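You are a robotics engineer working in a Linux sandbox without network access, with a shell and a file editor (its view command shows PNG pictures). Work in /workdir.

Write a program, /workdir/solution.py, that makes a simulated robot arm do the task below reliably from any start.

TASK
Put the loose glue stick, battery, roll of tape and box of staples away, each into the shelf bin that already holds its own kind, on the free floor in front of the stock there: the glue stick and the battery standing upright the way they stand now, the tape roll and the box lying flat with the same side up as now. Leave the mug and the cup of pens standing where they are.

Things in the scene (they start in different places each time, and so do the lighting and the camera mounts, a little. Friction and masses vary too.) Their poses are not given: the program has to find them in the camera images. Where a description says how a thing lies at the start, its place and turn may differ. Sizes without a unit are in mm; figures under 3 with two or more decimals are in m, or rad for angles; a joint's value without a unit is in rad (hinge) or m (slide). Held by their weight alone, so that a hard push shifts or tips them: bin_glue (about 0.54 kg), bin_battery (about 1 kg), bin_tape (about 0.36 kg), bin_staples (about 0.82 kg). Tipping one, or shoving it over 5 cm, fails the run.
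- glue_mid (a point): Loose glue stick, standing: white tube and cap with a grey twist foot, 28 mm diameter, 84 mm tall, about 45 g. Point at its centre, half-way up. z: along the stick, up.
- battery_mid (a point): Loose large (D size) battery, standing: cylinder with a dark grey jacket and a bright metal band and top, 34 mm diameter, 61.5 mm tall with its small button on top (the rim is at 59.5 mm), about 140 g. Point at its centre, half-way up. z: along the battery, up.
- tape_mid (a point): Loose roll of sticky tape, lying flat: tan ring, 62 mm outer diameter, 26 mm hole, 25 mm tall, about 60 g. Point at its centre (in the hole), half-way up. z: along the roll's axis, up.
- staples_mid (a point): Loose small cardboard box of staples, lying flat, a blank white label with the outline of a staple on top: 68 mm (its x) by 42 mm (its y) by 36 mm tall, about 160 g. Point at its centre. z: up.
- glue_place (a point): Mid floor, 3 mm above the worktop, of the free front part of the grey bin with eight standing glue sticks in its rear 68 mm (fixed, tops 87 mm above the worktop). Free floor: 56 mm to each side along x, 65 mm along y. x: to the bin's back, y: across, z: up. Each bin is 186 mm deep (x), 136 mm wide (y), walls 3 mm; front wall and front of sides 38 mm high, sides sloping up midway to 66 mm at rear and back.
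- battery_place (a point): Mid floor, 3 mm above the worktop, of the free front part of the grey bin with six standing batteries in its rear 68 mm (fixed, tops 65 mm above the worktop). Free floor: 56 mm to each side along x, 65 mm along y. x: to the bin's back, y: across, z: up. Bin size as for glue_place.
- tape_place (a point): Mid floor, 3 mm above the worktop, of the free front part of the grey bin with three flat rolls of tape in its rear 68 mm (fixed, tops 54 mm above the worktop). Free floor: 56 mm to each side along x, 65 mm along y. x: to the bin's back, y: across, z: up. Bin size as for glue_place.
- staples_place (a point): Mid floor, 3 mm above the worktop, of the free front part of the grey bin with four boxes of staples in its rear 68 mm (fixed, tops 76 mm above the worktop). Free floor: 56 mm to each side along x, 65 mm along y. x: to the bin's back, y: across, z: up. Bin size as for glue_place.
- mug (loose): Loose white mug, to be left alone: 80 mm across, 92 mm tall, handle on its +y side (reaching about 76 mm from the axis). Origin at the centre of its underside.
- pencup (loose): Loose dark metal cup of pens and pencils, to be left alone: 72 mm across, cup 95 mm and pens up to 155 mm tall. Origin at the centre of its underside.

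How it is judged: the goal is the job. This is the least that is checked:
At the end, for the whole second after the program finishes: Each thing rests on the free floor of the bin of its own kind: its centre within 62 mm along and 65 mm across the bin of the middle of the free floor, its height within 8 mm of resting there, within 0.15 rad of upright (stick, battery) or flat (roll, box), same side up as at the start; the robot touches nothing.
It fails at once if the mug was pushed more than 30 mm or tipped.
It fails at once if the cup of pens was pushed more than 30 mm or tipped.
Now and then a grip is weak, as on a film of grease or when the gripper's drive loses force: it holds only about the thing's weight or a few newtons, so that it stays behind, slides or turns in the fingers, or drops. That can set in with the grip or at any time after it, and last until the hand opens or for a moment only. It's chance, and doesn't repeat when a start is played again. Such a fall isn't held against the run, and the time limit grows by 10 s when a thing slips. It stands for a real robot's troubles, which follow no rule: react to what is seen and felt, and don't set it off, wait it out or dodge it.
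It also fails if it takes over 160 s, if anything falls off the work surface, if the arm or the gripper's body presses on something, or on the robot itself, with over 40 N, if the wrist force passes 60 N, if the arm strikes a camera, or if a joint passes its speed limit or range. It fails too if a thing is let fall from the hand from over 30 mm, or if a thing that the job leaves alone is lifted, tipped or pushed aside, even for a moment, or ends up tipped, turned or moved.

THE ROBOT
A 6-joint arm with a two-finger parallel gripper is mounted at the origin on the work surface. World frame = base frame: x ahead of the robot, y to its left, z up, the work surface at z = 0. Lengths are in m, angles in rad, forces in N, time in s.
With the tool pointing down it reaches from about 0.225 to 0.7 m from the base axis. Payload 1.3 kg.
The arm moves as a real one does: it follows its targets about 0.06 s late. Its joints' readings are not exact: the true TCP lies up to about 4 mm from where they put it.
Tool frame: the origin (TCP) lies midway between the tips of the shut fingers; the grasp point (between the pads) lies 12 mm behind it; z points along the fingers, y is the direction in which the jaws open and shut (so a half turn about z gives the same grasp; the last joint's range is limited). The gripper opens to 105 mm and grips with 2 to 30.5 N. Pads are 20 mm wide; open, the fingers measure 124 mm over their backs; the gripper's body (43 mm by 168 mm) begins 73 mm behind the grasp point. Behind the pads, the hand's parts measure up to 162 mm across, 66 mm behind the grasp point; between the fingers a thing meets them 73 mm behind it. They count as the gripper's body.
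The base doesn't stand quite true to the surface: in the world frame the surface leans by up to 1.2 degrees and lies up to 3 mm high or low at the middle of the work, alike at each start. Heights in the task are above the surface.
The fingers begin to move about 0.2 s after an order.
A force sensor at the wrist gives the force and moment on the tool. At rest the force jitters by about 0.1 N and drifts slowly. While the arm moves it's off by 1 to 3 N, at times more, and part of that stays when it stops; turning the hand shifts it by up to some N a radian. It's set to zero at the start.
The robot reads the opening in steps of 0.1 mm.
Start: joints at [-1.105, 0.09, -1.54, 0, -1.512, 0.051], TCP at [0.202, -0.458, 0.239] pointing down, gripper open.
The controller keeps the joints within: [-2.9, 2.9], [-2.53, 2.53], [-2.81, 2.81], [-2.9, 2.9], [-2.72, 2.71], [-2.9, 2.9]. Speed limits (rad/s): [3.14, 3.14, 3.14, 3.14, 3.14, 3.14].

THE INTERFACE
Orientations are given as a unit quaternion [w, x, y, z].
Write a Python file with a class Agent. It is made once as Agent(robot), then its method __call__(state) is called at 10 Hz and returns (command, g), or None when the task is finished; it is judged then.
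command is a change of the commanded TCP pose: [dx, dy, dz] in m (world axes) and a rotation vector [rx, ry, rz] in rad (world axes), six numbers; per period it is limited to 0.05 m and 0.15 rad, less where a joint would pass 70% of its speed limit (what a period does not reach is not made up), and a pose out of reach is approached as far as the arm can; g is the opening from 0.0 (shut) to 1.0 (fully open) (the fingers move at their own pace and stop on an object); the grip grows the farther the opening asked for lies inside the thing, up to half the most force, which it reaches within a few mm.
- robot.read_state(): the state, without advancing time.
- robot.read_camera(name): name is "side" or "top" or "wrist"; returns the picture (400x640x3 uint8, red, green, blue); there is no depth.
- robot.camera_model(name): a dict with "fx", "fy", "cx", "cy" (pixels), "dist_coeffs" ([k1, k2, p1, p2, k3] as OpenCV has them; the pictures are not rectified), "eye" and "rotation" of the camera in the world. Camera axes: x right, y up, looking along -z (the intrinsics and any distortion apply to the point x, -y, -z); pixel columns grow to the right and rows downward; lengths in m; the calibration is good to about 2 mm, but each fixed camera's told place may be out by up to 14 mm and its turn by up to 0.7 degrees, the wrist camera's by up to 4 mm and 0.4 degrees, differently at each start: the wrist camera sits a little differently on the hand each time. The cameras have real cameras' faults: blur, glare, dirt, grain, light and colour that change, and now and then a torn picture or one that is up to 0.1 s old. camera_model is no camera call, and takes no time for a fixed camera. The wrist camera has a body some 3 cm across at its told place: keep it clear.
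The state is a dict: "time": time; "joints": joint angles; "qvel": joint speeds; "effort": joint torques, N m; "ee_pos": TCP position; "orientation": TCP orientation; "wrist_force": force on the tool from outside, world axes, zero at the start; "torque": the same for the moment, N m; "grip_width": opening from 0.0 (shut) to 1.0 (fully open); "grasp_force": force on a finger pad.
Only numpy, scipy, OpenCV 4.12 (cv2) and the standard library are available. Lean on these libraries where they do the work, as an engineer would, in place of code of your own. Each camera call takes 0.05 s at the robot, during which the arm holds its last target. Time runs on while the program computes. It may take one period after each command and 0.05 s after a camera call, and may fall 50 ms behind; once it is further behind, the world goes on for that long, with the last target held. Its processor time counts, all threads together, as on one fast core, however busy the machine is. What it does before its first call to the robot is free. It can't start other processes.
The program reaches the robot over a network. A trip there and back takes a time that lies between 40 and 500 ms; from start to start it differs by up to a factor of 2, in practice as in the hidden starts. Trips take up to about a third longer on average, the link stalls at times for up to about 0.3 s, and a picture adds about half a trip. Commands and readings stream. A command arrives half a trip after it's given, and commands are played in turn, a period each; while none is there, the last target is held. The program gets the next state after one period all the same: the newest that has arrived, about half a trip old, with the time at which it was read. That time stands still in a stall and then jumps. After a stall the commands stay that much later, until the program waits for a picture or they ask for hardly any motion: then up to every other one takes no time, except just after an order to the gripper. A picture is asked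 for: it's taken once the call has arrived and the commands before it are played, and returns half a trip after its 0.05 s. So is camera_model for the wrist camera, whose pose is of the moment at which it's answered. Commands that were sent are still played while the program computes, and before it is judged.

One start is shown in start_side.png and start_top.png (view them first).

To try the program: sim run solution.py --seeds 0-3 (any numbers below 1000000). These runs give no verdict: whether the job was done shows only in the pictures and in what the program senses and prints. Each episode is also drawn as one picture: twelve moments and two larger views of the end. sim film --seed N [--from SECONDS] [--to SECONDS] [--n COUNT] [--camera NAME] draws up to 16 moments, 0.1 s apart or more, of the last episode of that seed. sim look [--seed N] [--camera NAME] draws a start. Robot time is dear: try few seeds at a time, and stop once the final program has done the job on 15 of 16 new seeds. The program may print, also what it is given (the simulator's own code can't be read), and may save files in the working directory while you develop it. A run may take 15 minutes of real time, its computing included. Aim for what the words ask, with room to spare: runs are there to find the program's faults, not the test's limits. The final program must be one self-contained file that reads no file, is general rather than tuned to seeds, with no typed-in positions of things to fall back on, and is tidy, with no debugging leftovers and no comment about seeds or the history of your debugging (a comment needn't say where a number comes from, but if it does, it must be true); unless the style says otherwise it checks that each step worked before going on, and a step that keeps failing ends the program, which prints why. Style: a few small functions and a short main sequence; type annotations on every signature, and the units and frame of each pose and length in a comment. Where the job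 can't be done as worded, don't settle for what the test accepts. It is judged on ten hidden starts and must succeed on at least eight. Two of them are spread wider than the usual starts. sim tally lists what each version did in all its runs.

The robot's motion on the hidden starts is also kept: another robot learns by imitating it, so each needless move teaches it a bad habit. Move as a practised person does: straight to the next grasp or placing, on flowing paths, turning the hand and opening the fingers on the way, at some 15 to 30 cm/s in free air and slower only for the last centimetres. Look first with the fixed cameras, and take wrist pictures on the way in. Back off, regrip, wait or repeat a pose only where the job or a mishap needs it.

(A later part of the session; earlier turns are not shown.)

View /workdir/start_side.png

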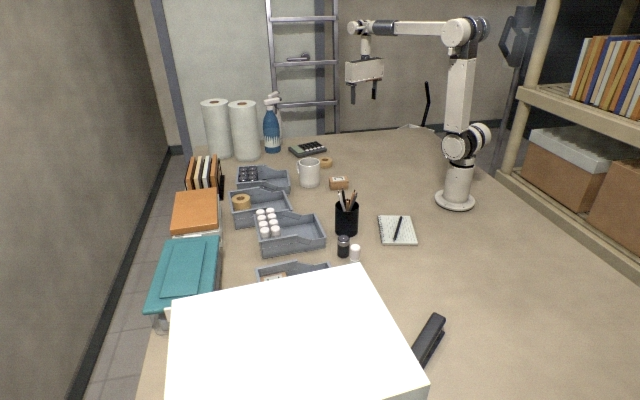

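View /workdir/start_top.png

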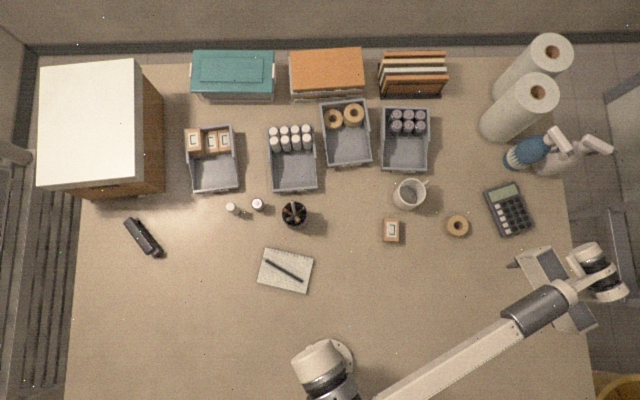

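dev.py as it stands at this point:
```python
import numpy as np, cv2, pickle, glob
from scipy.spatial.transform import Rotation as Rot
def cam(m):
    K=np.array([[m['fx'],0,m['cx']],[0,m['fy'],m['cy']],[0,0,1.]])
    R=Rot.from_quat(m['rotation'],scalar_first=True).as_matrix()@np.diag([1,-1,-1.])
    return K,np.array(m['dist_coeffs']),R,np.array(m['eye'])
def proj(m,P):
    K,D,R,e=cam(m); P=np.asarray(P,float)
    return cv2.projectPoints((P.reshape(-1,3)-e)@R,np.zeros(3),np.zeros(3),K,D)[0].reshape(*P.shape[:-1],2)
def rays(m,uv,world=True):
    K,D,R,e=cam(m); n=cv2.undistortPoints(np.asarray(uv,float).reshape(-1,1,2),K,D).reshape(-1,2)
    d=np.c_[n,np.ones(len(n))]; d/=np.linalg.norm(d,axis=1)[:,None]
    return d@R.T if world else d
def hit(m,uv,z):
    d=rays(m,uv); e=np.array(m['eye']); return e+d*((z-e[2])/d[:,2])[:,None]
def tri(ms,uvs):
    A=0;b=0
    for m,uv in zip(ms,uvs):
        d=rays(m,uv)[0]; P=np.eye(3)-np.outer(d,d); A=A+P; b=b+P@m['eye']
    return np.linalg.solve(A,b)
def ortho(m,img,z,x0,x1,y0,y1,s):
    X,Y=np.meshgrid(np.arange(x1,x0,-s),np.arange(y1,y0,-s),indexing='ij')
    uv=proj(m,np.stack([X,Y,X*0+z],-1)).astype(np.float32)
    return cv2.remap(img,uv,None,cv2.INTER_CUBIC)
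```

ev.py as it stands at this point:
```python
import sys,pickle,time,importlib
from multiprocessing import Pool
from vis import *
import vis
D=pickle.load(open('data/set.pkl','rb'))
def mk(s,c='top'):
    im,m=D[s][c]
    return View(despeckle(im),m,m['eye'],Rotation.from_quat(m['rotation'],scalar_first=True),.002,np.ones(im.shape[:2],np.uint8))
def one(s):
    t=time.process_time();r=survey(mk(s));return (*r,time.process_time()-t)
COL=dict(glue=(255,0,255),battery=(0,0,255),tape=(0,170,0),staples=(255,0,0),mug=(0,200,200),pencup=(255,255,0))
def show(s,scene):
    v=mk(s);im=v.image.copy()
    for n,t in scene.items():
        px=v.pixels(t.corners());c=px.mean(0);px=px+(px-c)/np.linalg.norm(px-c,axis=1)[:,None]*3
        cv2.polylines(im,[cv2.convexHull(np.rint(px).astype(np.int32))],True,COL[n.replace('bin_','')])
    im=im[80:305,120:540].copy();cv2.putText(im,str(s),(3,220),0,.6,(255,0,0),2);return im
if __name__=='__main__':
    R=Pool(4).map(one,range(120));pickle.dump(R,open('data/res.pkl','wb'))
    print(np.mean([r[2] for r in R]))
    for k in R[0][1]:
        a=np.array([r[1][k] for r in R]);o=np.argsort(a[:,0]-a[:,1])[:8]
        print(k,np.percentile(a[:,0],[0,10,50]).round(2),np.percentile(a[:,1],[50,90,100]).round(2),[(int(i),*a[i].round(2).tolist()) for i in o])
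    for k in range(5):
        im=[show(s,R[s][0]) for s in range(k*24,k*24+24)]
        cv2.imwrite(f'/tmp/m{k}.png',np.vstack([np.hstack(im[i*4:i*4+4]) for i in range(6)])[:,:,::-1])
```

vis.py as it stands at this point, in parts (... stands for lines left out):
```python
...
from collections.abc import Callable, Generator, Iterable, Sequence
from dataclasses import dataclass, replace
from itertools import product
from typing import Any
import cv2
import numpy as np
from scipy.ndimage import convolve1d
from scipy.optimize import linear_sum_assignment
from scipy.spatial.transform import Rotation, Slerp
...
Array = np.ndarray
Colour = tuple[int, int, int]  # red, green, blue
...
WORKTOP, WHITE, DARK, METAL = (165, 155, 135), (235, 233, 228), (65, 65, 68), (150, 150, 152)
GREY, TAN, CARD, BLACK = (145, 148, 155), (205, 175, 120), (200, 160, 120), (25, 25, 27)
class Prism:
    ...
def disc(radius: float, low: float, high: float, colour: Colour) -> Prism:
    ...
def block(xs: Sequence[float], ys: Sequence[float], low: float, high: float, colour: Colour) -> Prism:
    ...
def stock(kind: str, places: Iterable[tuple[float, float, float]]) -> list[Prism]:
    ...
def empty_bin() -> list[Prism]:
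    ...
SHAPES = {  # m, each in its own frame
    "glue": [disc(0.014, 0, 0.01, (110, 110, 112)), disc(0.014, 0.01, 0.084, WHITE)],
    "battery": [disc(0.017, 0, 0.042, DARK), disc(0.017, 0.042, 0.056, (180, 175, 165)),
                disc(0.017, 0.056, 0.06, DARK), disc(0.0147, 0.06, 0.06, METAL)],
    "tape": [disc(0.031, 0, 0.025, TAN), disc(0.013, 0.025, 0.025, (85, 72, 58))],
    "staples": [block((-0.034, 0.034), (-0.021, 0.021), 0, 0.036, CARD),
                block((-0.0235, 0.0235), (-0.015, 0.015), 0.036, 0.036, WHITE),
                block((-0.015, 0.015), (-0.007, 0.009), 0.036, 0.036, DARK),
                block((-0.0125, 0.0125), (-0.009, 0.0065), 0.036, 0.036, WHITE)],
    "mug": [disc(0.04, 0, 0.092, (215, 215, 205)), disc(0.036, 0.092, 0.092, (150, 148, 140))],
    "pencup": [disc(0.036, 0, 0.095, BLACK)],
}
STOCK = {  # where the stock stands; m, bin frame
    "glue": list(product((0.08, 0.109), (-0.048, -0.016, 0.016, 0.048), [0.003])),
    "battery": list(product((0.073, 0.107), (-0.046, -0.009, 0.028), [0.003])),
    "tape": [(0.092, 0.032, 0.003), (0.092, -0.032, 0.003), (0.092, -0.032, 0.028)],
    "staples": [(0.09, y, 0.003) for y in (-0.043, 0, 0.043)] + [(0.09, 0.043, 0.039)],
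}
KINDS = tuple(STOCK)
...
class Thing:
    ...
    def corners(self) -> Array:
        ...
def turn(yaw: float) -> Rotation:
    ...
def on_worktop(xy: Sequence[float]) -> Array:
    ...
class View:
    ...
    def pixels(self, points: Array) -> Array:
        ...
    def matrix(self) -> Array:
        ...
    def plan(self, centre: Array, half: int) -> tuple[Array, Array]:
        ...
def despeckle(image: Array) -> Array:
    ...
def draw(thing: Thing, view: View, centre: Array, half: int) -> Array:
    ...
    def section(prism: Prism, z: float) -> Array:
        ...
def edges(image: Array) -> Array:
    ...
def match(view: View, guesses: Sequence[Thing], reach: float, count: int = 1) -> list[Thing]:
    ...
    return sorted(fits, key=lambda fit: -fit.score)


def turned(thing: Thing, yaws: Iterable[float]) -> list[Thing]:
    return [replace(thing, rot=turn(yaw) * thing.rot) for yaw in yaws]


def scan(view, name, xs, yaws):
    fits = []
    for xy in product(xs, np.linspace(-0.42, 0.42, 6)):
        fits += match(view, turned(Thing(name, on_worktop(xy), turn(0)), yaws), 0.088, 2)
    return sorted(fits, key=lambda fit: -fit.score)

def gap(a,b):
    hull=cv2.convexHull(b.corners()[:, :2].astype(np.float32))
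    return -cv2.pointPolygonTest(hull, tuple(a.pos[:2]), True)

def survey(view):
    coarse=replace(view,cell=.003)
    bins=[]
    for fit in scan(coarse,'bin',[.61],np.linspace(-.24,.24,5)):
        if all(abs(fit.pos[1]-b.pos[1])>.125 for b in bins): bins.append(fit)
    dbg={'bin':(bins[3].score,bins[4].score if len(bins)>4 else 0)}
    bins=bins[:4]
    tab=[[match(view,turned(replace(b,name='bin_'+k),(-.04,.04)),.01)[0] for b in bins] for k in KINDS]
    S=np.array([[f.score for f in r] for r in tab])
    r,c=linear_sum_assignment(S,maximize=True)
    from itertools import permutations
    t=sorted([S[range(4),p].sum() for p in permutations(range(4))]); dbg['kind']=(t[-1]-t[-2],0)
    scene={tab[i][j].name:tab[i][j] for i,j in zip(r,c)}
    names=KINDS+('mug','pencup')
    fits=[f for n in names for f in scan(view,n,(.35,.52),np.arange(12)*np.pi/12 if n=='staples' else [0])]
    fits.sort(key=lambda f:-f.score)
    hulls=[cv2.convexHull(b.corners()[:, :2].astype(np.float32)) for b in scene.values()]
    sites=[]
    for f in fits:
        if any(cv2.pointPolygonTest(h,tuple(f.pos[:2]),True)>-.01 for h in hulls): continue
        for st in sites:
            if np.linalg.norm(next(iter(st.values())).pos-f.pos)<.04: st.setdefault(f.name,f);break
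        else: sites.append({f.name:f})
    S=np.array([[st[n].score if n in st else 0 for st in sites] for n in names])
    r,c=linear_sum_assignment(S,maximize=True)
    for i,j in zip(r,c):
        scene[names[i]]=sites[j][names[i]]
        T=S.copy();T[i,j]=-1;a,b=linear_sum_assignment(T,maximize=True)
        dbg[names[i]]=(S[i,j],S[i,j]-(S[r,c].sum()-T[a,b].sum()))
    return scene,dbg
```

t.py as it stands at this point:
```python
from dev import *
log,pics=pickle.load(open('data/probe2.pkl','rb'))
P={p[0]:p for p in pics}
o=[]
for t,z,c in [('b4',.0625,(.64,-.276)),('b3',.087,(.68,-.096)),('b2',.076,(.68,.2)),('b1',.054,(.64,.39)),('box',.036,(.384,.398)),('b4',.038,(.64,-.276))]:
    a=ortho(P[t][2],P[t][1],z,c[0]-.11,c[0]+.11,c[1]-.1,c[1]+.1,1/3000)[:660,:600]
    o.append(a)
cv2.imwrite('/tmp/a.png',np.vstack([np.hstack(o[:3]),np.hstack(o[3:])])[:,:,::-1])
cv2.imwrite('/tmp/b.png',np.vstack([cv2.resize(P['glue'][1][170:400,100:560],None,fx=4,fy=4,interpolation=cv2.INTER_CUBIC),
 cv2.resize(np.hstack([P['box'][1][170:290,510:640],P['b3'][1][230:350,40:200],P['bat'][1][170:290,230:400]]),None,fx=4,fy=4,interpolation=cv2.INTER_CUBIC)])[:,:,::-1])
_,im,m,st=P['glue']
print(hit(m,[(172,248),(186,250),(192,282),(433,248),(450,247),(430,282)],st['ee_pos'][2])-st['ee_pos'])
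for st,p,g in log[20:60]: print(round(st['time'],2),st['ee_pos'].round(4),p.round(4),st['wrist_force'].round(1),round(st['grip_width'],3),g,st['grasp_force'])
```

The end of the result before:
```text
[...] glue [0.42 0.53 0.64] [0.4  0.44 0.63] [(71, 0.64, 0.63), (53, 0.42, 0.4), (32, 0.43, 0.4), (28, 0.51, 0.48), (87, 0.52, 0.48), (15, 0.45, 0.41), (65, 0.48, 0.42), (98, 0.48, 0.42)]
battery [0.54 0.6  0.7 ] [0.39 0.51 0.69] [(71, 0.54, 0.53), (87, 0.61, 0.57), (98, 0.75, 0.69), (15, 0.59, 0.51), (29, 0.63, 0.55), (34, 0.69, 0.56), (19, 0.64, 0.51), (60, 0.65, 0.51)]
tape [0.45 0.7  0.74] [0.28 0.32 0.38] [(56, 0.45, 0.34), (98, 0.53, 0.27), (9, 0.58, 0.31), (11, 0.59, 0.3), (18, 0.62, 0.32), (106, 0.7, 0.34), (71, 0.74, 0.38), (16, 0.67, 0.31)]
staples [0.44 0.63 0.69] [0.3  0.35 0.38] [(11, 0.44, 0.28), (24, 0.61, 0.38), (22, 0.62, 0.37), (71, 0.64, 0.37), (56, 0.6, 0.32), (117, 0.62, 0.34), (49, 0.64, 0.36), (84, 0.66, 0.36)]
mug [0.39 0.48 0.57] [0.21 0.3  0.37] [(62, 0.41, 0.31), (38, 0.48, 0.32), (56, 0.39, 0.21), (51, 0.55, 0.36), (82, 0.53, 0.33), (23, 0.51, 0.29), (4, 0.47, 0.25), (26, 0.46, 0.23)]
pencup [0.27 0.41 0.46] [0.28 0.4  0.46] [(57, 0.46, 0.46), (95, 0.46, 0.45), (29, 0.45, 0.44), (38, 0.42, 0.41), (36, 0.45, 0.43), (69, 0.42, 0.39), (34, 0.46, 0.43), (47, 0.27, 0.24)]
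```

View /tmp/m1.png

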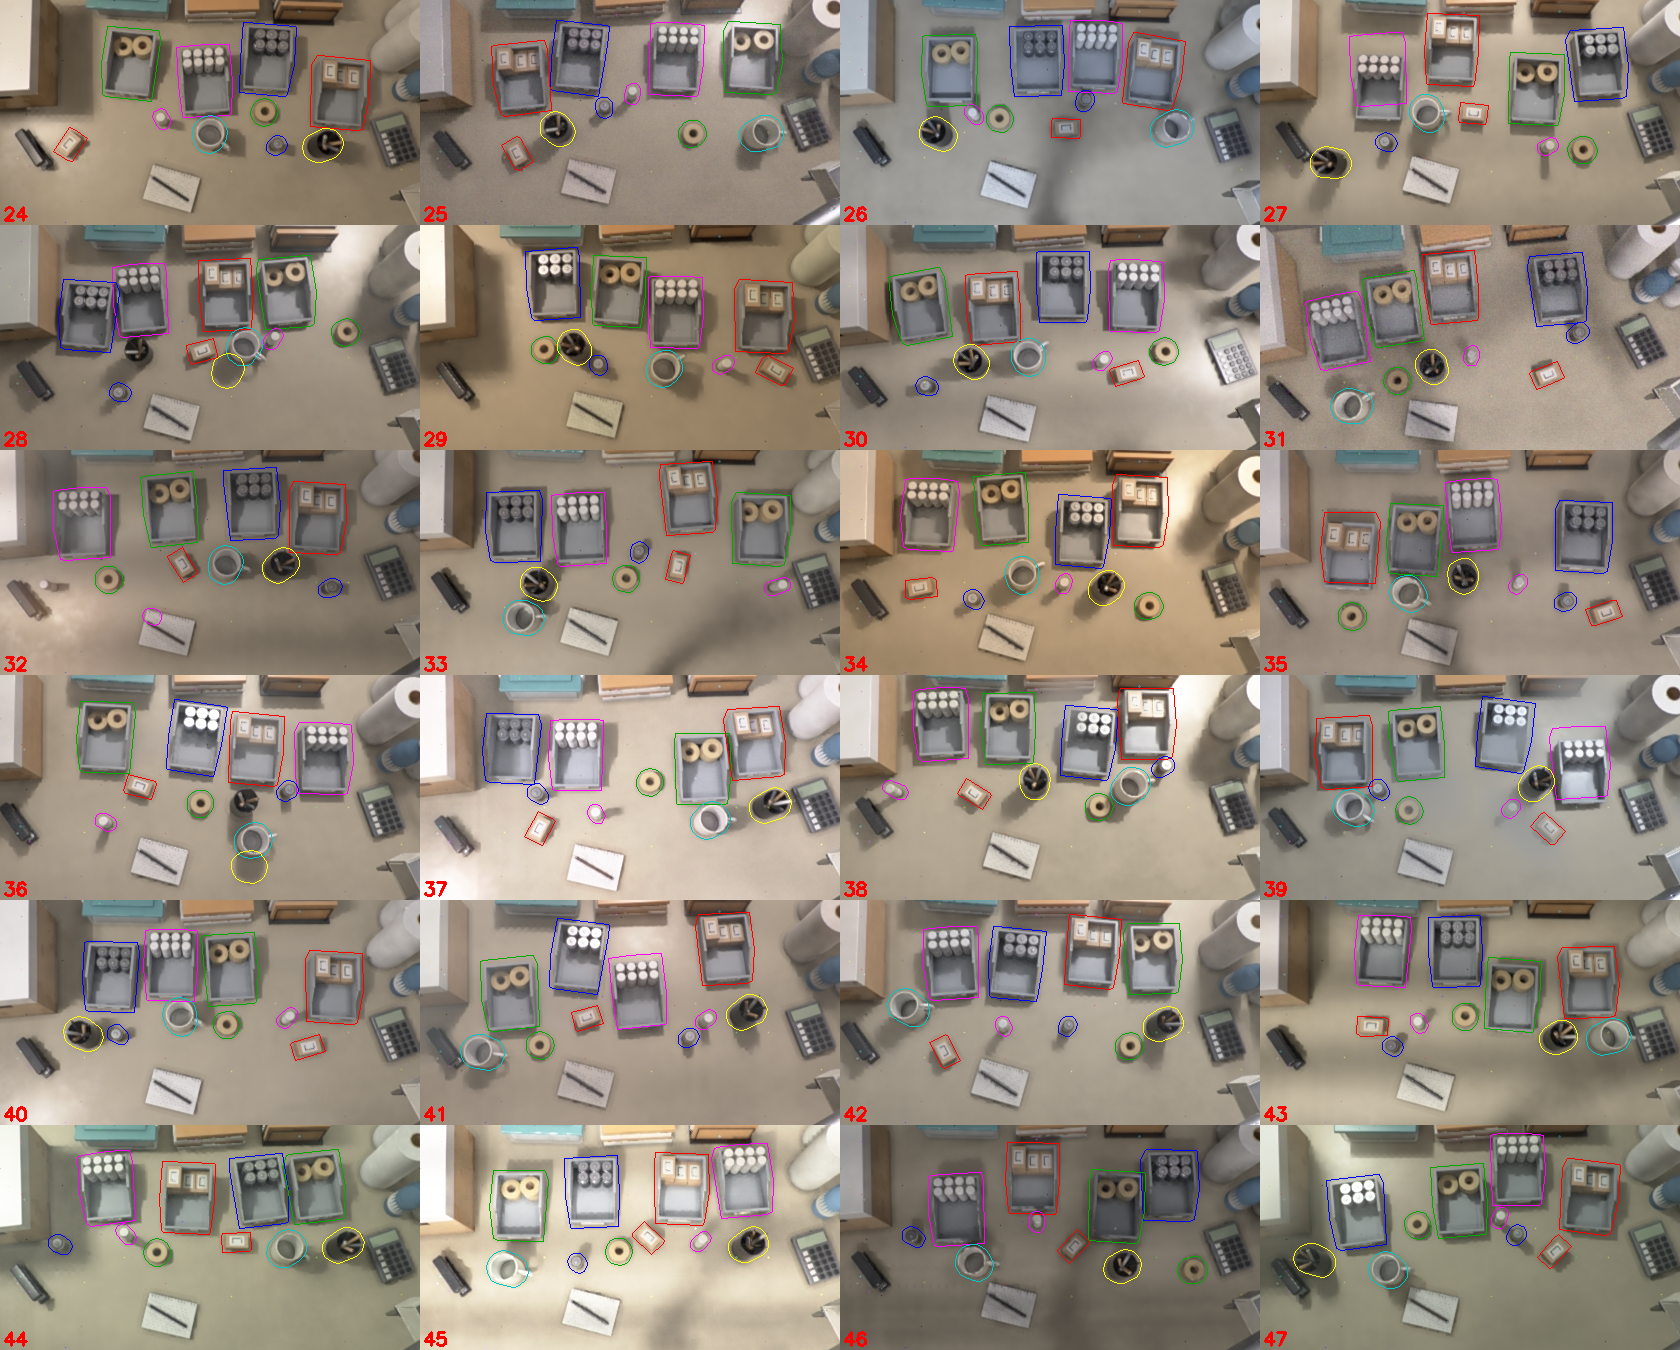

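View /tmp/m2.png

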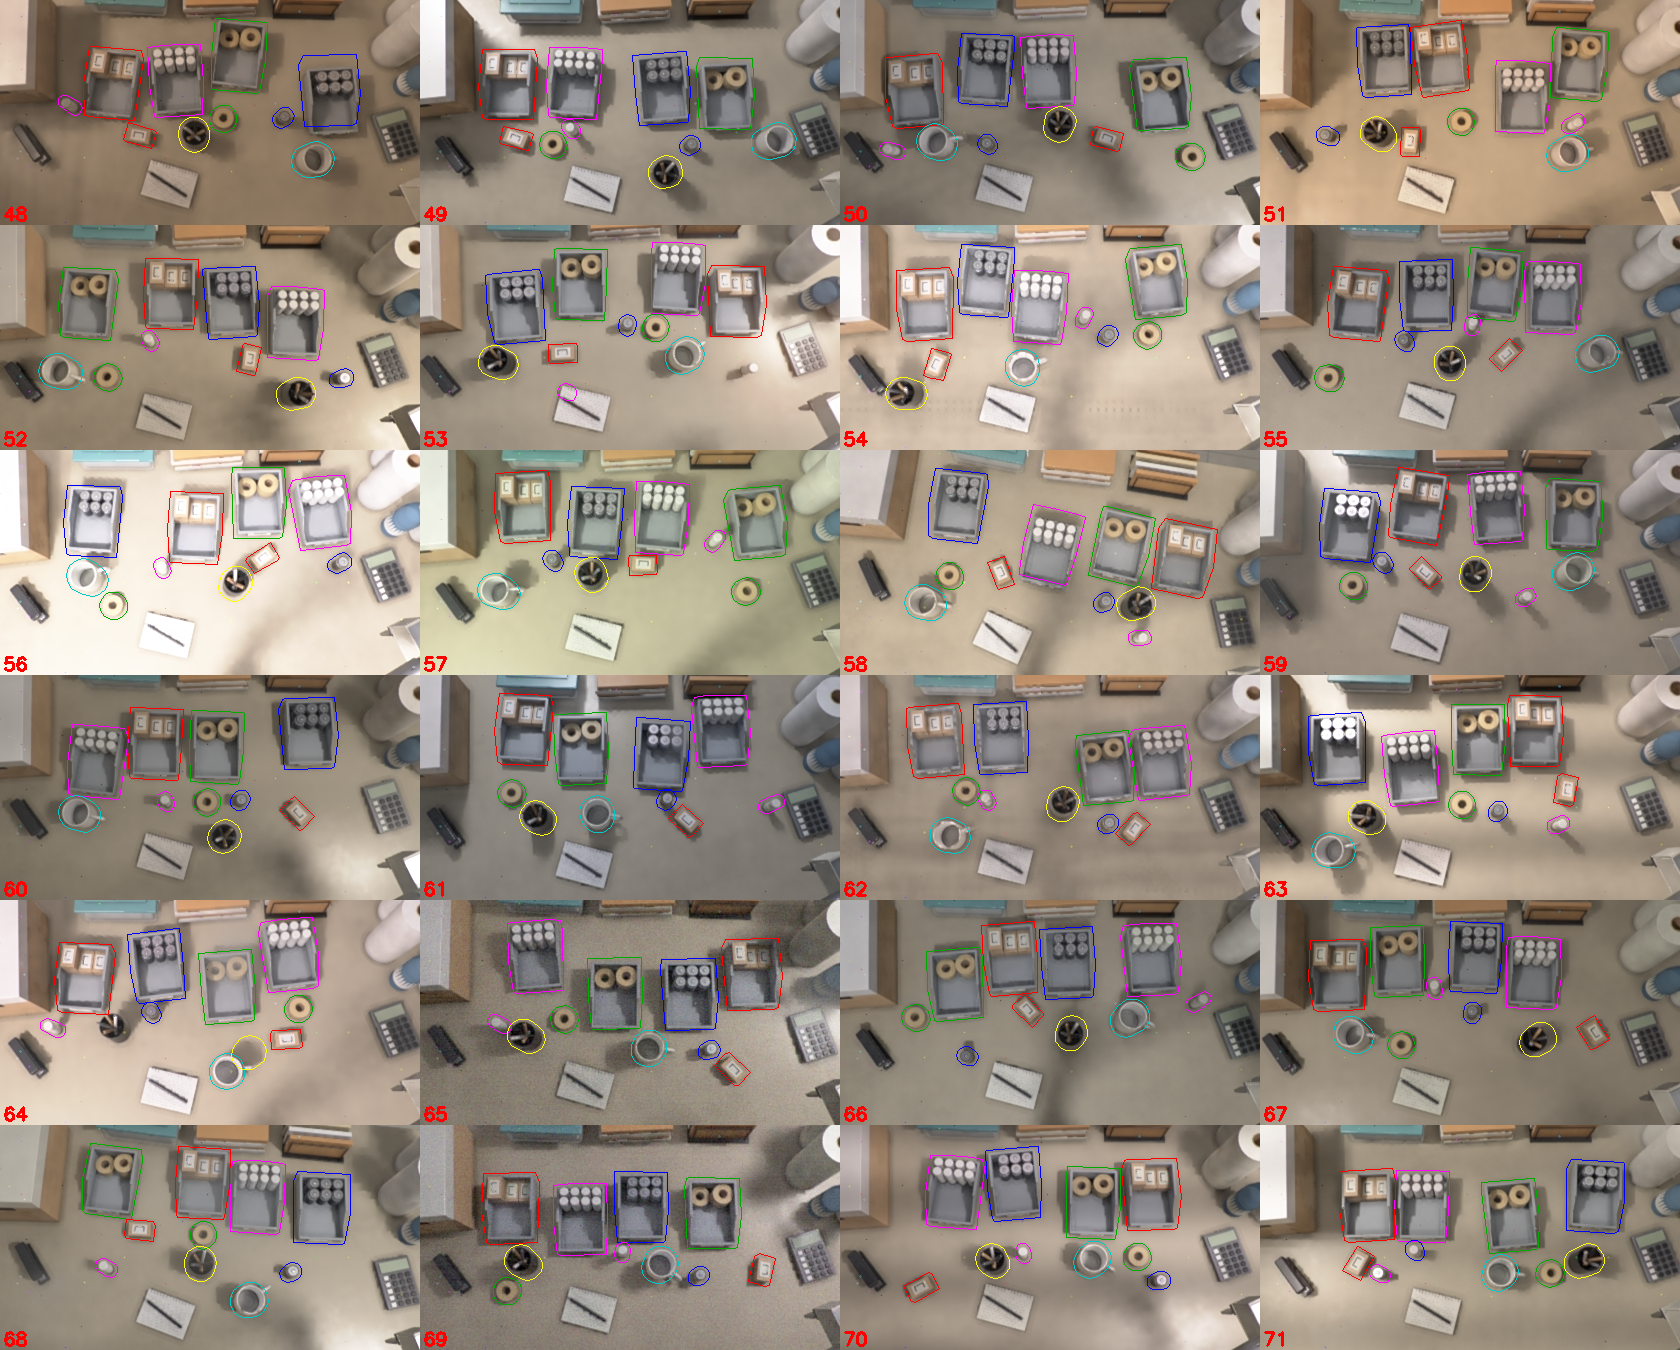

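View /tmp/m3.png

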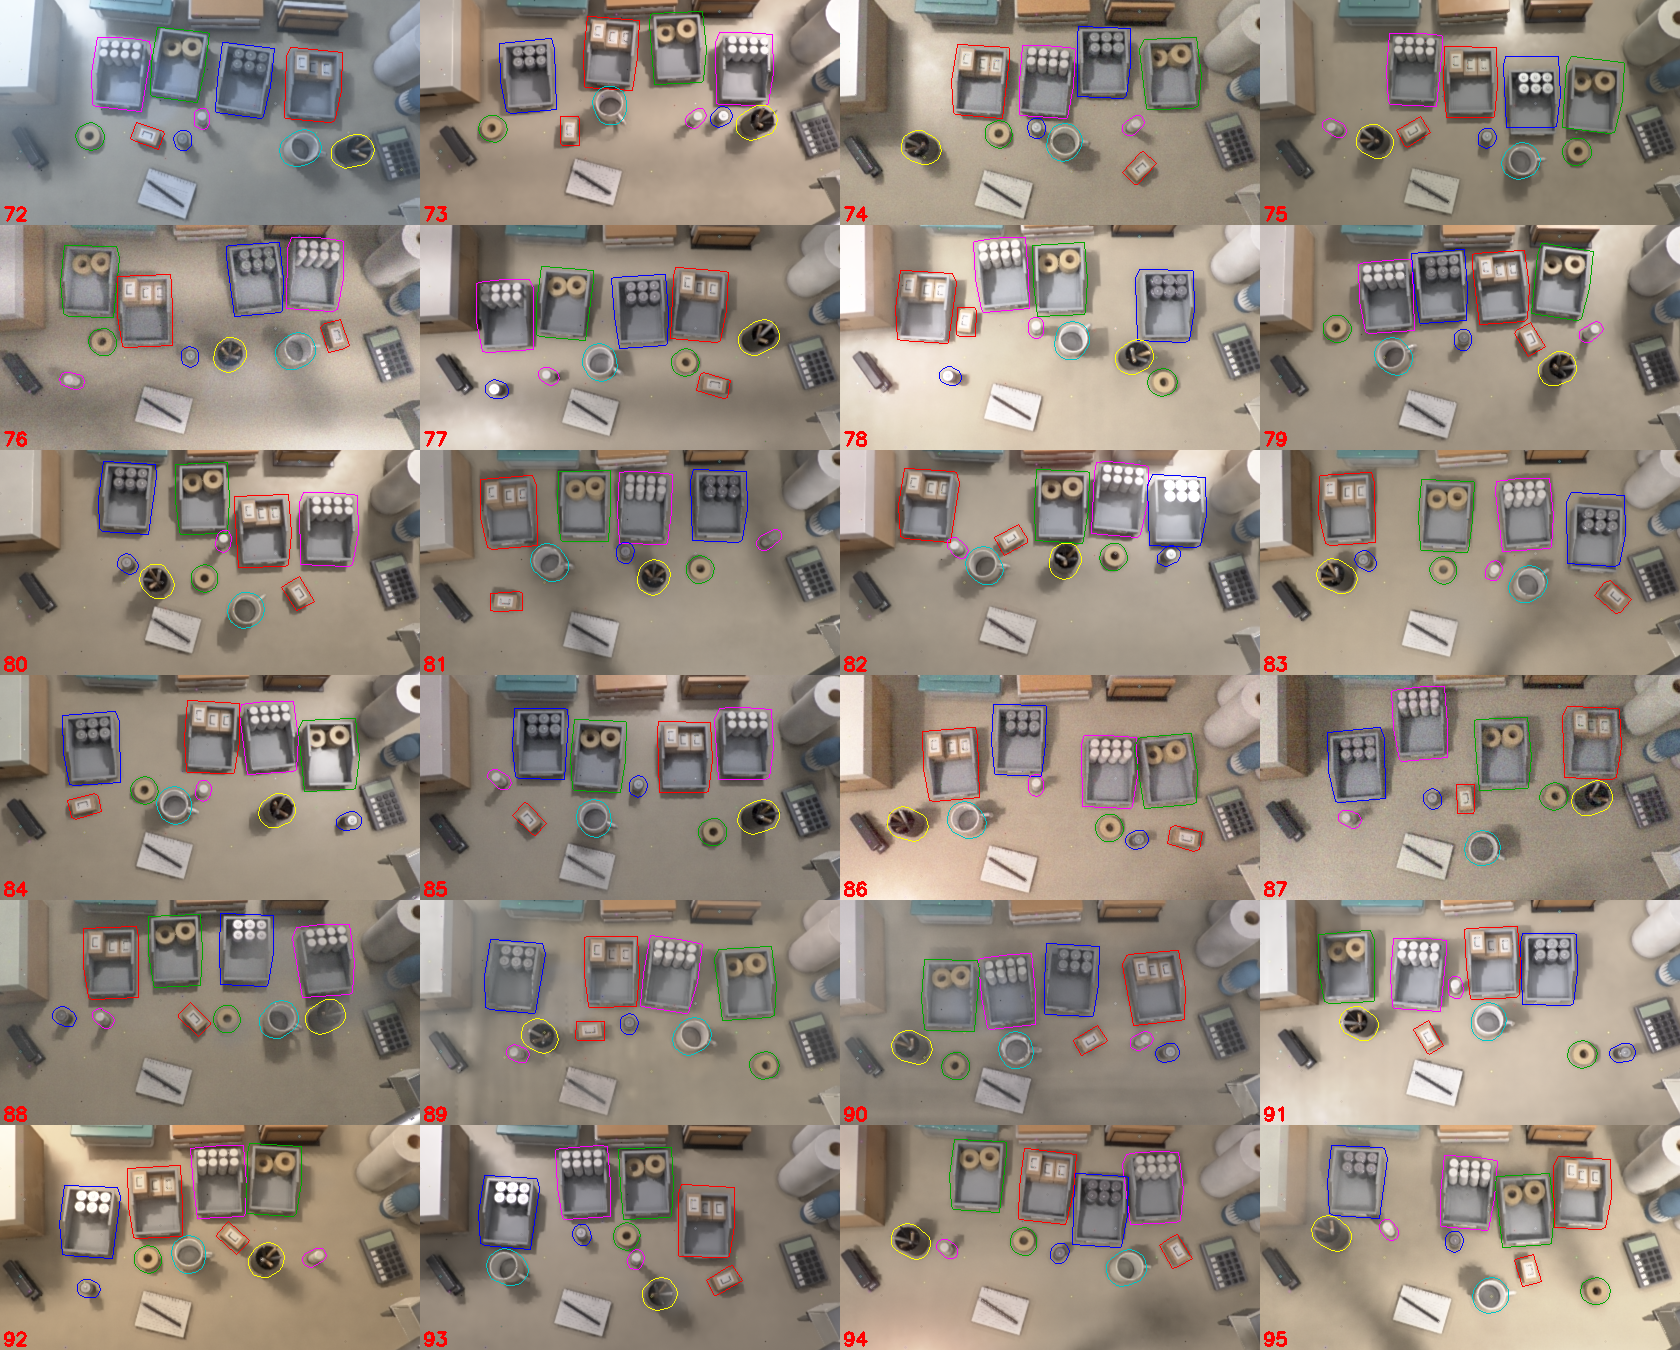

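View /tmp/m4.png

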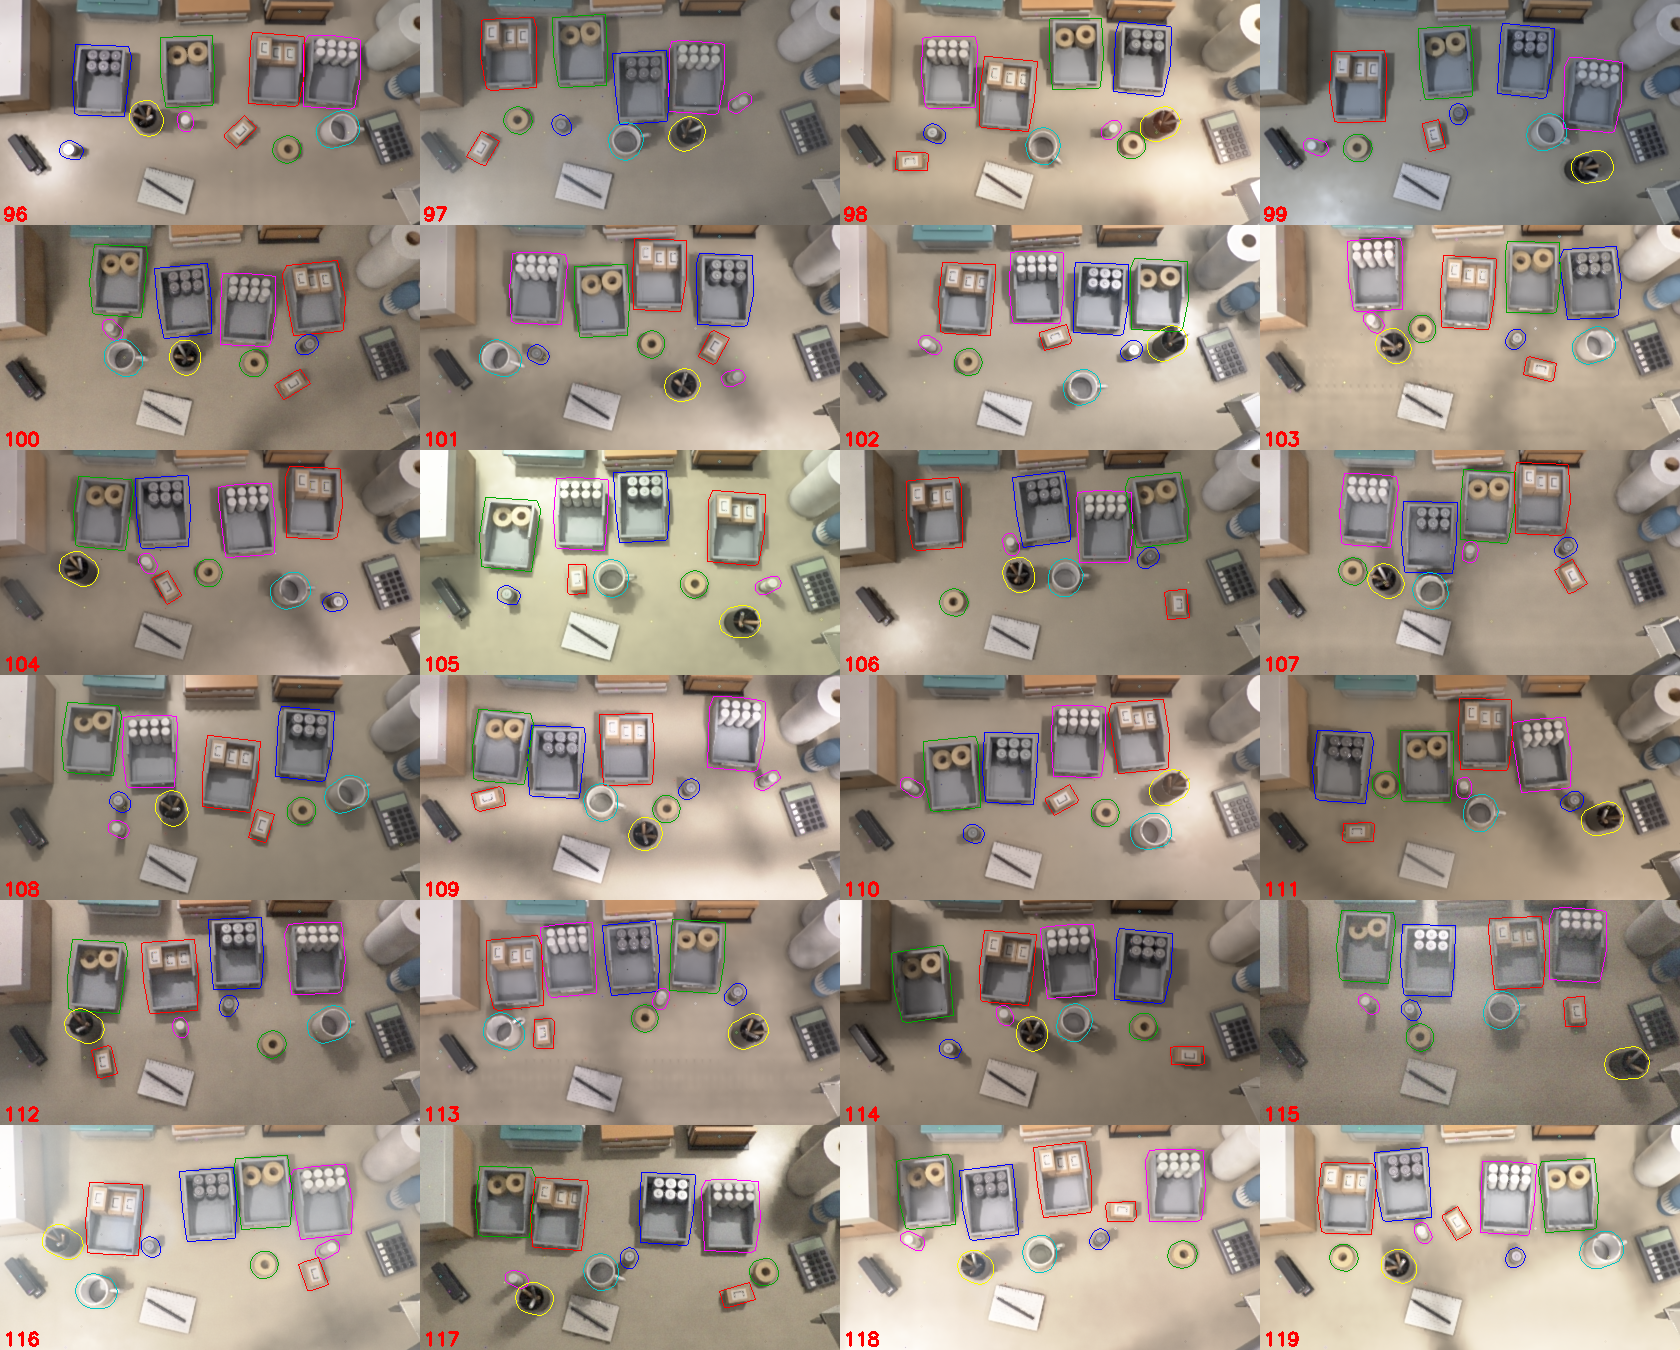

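```bash
cd /workdir; cat > fixside.py <<'E'
from dev import *
from scipy.optimize import minimize
from multiprocessing import Pool
cv2.setNumThreads(1)
D=pickle.load(open('data/set.pkl','rb'))
def E(im):
    g=np.log(cv2.GaussianBlur(im.astype(np.float32),(0,0),1.2)+20);m=np.sqrt((cv2.Sobel(g,-1,1,0)**2+cv2.Sobel(g,-1,0,1)**2).sum(2));return m/(m+.4)
C={'side':[(455,195),(465,140),(397,230),(308,150),(230,120),(272,130),(203,172),(197,212),(185,272),(365,72),(465,35),(428,335),(300,60)],
'top':[(285,270),(143,237),(508,208),(233,75),(326,72),(413,75),(323,365),(535,150),(110,180),(545,300)]}
def f(s):
  o={}
  for c in C:
    im0,m=D[0][c];a=E(im0);b=cv2.copyMakeBorder(E(D[s][c][0]),80,80,80,80,0);p=[]
    for x,y in C[c]:
        r=cv2.matchTemplate(b[y:y+161,x:x+161],a[y-30:y+31,x-30:x+31],cv2.TM_CCOEFF_NORMED);l=cv2.minMaxLoc(r)[3];p.append((x+l[0]-50,y+l[1]-50))
    p=np.array(p,float);p0=np.array(C[c],float);inl=cv2.estimateAffine2D(p0,p,ransacReprojThreshold=6)[1].ravel()>0
    w=np.ones(len(p));w[2 if c=='side' else 0]=6
    R,_=Rot.align_vectors(rays(m,p0[inl]),rays(m,p[inl],False),w[inl])
    mm=dict(m);mm['rotation']=Rot.from_matrix(R.as_matrix()@np.diag([1,-1,-1.])).as_quat(scalar_first=True);o[c]=(D[s][c][0],mm)
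  return o
pickle.dump(dict(enumerate(Pool(4).map(f,range(120)))),open('data/set.pkl','wb'))
E
python3 fixside.py
python3 - <<'E'
s=open('vis.py').read()
s=s.replace("def scan(view, name, xs, yaws):","def scan(view, name, xs, yaws, reach=.088):").replace("0.088, 2)","reach, 2)").replace("[.61],np.linspace(-.24,.24,5))","[.58],np.linspace(-.24,.24,7),.12)").replace("(-.04,.04)","(-.03,.03)")
s=s.replace("def survey(view):","def survey(view,side):")
s=s.replace("""    r,c=linear_sum_assignment(S,maximize=True)
    for i,j""","""    for i,n in enumerate(names):
        for j in np.argsort(-S[i])[:3]:
            S[i,j]+=P['sw']*max(0,match(side,[sites[j][n]],.05)[0].score-P['st'])
    r,c=linear_sum_assignment(S,maximize=True)
    for i,j""").replace("floor=.2)","floor=.2,sw=1.,st=.35,sc=.003)")
open('vis.py','w').write(s)
s=open('ev.py').read().replace("survey(mk(s))","survey(mk(s),mk(s,'side'))").replace(",.002,",",.002 if c=='top' else P['sc'],")
open('ev.py','w').write(s)
E
export OPENBLAS_NUM_THREADS=1; python3 ev.py; python3 -c "
from ev import *
A=pickle.load(open('data/gt.pkl','rb'));B=pickle.load(open('data/res.pkl','rb'))
L=[s for s in range(120) if any(np.linalg.norm(A[s][0][k].pos-B[s][0][k].pos-(A[s][0]['tape'].pos-B[s][0]['tape'].pos))>.025 for k in A[s][0])]
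print(L);L=sorted(set(L+[28,36,64,32,53,71,87]))
im=[show(s,B[s][0]) for s in L];im+=[im[0]*0]*(-len(im)%4)
cv2.imwrite('/tmp/a.png',np.vstack([np.hstack(im[i:i+4]) for i in range(0,len(im),4)])[:,:,::-1])
"
```

View /tmp/a.png

```text
1.7163940613166668
bin [0.32 0.37 0.39] [0.   0.2  0.28] [(72, 0.32, 0.25), (10, 0.39, 0.28), (116, 0.35, 0.2), (5, 0.36, 0.19), (79, 0.37, 0.2), (70, 0.4, 0.22), (69, 0.35, 0.17), (36, 0.4, 0.21)]
kind [0.32 0.38 0.43] [0. 0. 0.] [(82, 0.32, 0.0), (14, 0.36, 0.0), (28, 0.37, 0.0), (56, 0.37, 0.0), (84, 0.37, 0.0), (111, 0.37, 0.0), (59, 0.37, 0.0), (74, 0.37, 0.0)]
glue [0.48 0.57 0.74] [0.39 0.46 0.61] [(28, 0.51, 0.48), (65, 0.48, 0.42), (71, 0.57, 0.51), (32, 0.5, 0.43), (53, 0.49, 0.4), (15, 0.55, 0.45), (12, 0.52, 0.42), (85, 0.6, 0.49)]
battery [0.53 0.69 0.9 ] [0.43 0.49 0.63] [(71, 0.68, 0.62), (44, 0.53, 0.42), (40, 0.59, 0.45), (46, 0.58, 0.42), (73, 0.68, 0.5), (84, 0.69, 0.51), (10, 0.62, 0.42), (17, 0.65, 0.45)]
tape [0.55 0.72 0.97] [0.27 0.32 0.35] [(56, 0.55, 0.34), (11, 0.64, 0.3), (98, 0.59, 0.25), (18, 0.7, 0.32), (38, 0.65, 0.27), (107, 0.74, 0.34), (40, 0.74, 0.33), (111, 0.72, 0.31)]
staples [0.44 0.68 0.93] [0.3  0.35 0.38] [(11, 0.44, 0.29), (22, 0.62, 0.38), (71, 0.64, 0.38), (49, 0.63, 0.36), (24, 0.67, 0.38), (84, 0.67, 0.36), (50, 0.65, 0.33), (62, 0.65, 0.3)]
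mug [0.4  0.52 0.65] [0.19 0.28 0.51] [(8, 0.71, 0.51), (65, 0.63, 0.42), (26, 0.46, 0.24), (53, 0.59, 0.37), (56, 0.4, 0.17), (62, 0.41, 0.18), (6, 0.55, 0.31), (104, 0.54, 0.28)]
pencup [0.27 0.45 0.62] [0.29 0.49 0.67] [(65, 0.44, 0.42), (28, 0.52, 0.49), (53, 0.53, 0.5), (47, 0.27, 0.24), (73, 0.55, 0.51), (30, 0.53, 0.49), (69, 0.51, 0.46), (74, 0.49, 0.43)]
[27, 28, 32, 34, 36, 39, 48, 53, 58, 65, 69, 71, 75, 83, 95]
```

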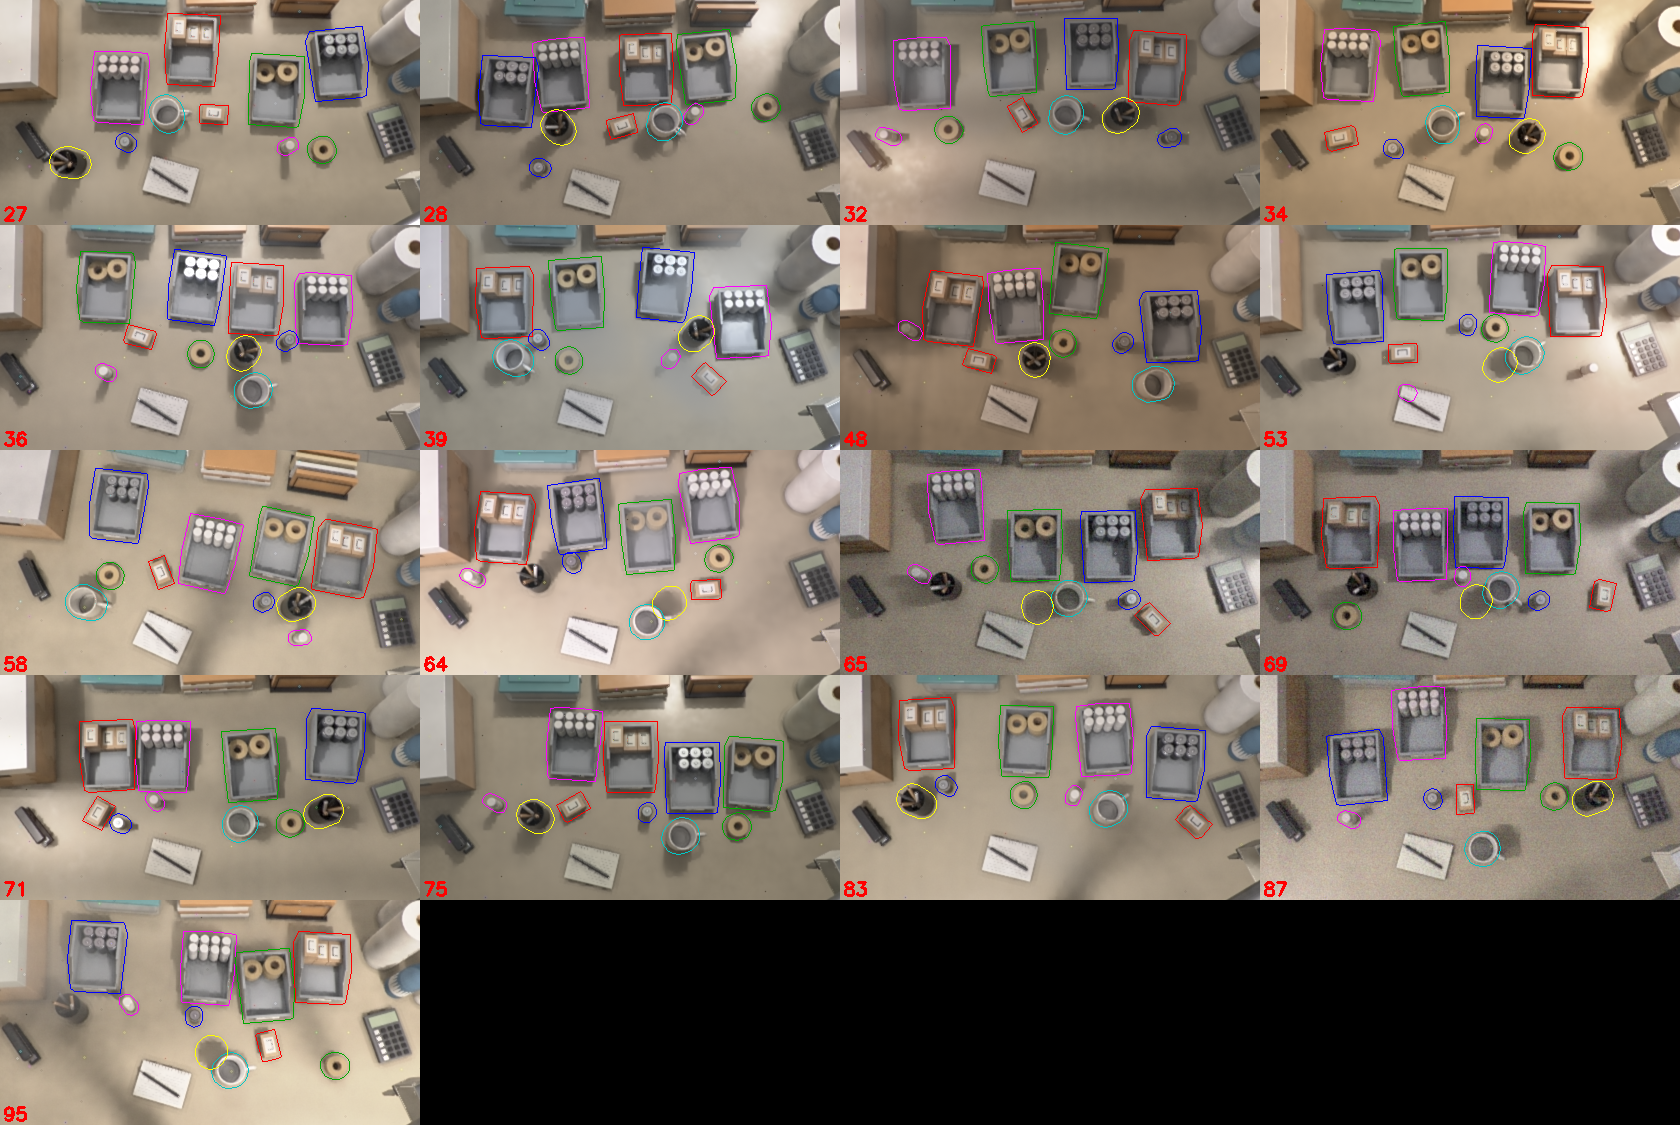

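```bash
cd /workdir; python3 - <<'E'
s=open('vis.py').read()
s=s.replace("""    fits.sort(key=lambda f:-f.score)
""","""    fits=[replace(f,score=f.score+texture(view,f)) if f.name=='pencup' else f for f in fits]
    fits.sort(key=lambda f:-f.score)
""")
s+='''
def texture(view,f):
    p=view.plan(f.pos+(0,0,.095),10)[0].mean(2)
    return min(p.std()/p.mean(),.3)-.2
'''
open('vis.py','w').write(s)
E
export OPENBLAS_NUM_THREADS=1; python3 ev.py | tail -1
cat > tune.py <<'E'
from ev import *
B=pickle.load(open('data/res.pkl','rb'))
G={s:B[s][0] for s in range(120)}
G[53]['glue']=match(mk(53),[Thing('glue',on_worktop((.4,-.38)),turn(0))],.06)[0]
pickle.dump(G,open('data/G.pkl','wb'));print(G[53]['glue'])
def f(a):
    s,p=a;P.update(p);v=mk(s);g=G[s];o=[];X={}
    w=p['w'];m=p['m']
    SHAPES['glue']=[disc(0.014, 0, 0.01, (p['foot'],)*3), disc(0.014, 0.01, 0.084, (w,w-p['warm']//2,w-p['warm'])),disc(p['gr'],.084,.084,WHITE)]
    SHAPES['battery'][3]=disc(.0147,.06,.06,(m,m,m+2));SHAPES['battery'][1]=disc(.017,.042,.056,(p['band'],p['band']-4,p['band']-12))
    H=[cv2.convexHull(g['bin_'+k].corners()[:, :2].astype(np.float32)) for k in KINDS]
    for n in('glue','battery'):
        F=[f for f in scan(v,n,(.35,.52),[0]) if all(np.linalg.norm(f.pos-t.pos)>.04 for t in g.values()) and not any(cv2.pointPolygonTest(h,tuple(f.pos[:2]),True)>-.01 for h in H)]
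        for k in('glue','battery'):X[n,k]=match(v,[replace(g[k],name=n)],.016)[0].score
        o.append(X[n,n]-F[0].score)
    o.append(sum(v if a==b else -v for (a,b),v in X.items()));return o
pool=Pool(4)
def ev(p):
    r=np.array(pool.map(f,[(s,p) for s in range(120)]));return np.exp(-r/.06).mean(0).sum(),r.min(0).round(2),np.percentile(r,10,axis=0).round(2)
p=dict(P,w=235,warm=7,foot=110,gr=.014,m=150,band=180);best=ev(p);print(best)
for k,vs in [('eps',(.025,.06)),('cw',(1,3)),('uw',(.5,1.5)),('dil',(4,11)),('floor',(.05,.5)),('w',(180,210)),('warm',(20,35)),('foot',(70,)),('gr',(.013,)),('m',(120,190)),('band',(110,145)),('sig',(.6,1.1)),('tsig',(.6,1.2)),('eps',(.018,.03,.045)),('cw',(1.5,2.5,4)),('uw',(.3,.75,1))]:
    for v in vs:
        q=dict(p);q[k]=v;r=ev(q)
        if r[0]<best[0]*.97:best=r;p=q;print(k,v,r,flush=True)
print(p)
E
python3 tune.py
```

```text
pencup [0.33 0.52 0.71] [0.29 0.37 0.63] [(88, 0.33, 0.27), (47, 0.35, 0.21), (69, 0.56, 0.42), (33, 0.47, 0.32), (64, 0.5, 0.34), (51, 0.53, 0.37), (91, 0.53, 0.37), (15, 0.46, 0.28)]
Thing(name='glue', pos=array([ 0.378  , -0.372  ,  0.00476]), rot=Rotation.from_matrix(array([[1., 0., 0.],
                            [0., 1., 0.],
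                            [0., 0., 1.]])), score=0.4147161543369293)
(np.float64(0.06183803511956358), array([-0.02,  0.16,  0.09]), array([0.16, 0.24, 0.27]))
eps 0.025 (np.float64(0.051678513720421676), array([0.01, 0.19, 0.1 ]), array([0.18, 0.26, 0.25]))
dil 11 (np.float64(0.046417351868871824), array([0.04, 0.17, 0.1 ]), array([0.19, 0.25, 0.24]))
floor 0.05 (np.float64(0.04356764536933374), array([0.02, 0.18, 0.1 ]), array([0.19, 0.27, 0.25]))
w 210 (np.float64(0.03587154381938834), array([0.07, 0.18, 0.09]), array([0.21, 0.27, 0.23]))
foot 70 (np.float64(0.03230512748209825), array([0.09, 0.18, 0.1 ]), array([0.22, 0.27, 0.23]))
gr 0.013 (np.float64(0.030606056239295083), array([0.09, 0.18, 0.1 ]), array([0.22, 0.27, 0.24]))
band 110 (np.float64(0.027948092257902277), array([0.09, 0.18, 0.11]), array([0.22, 0.27, 0.26]))
sig 0.6 (np.float64(0.025532940127358433), array([0.1 , 0.18, 0.12]), array([0.23, 0.26, 0.26]))
eps 0.03 (np.float64(0.024290507928353567), array([0.12, 0.18, 0.12]), array([0.22, 0.27, 0.26]))
{'side': 0.68, 'eps': 0.03, 'cw': 2.0, 'uw': 1.0, 'sig': 0.6, 'tsig': 0.9, 'dil': 11, 'floor': 0.05, 'sw': 1.0, 'st': 0.35, 'sc': 0.003, 'w': 210, 'warm': 7, 'foot': 70, 'gr': 0.013, 'm': 150, 'band': 110}
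```

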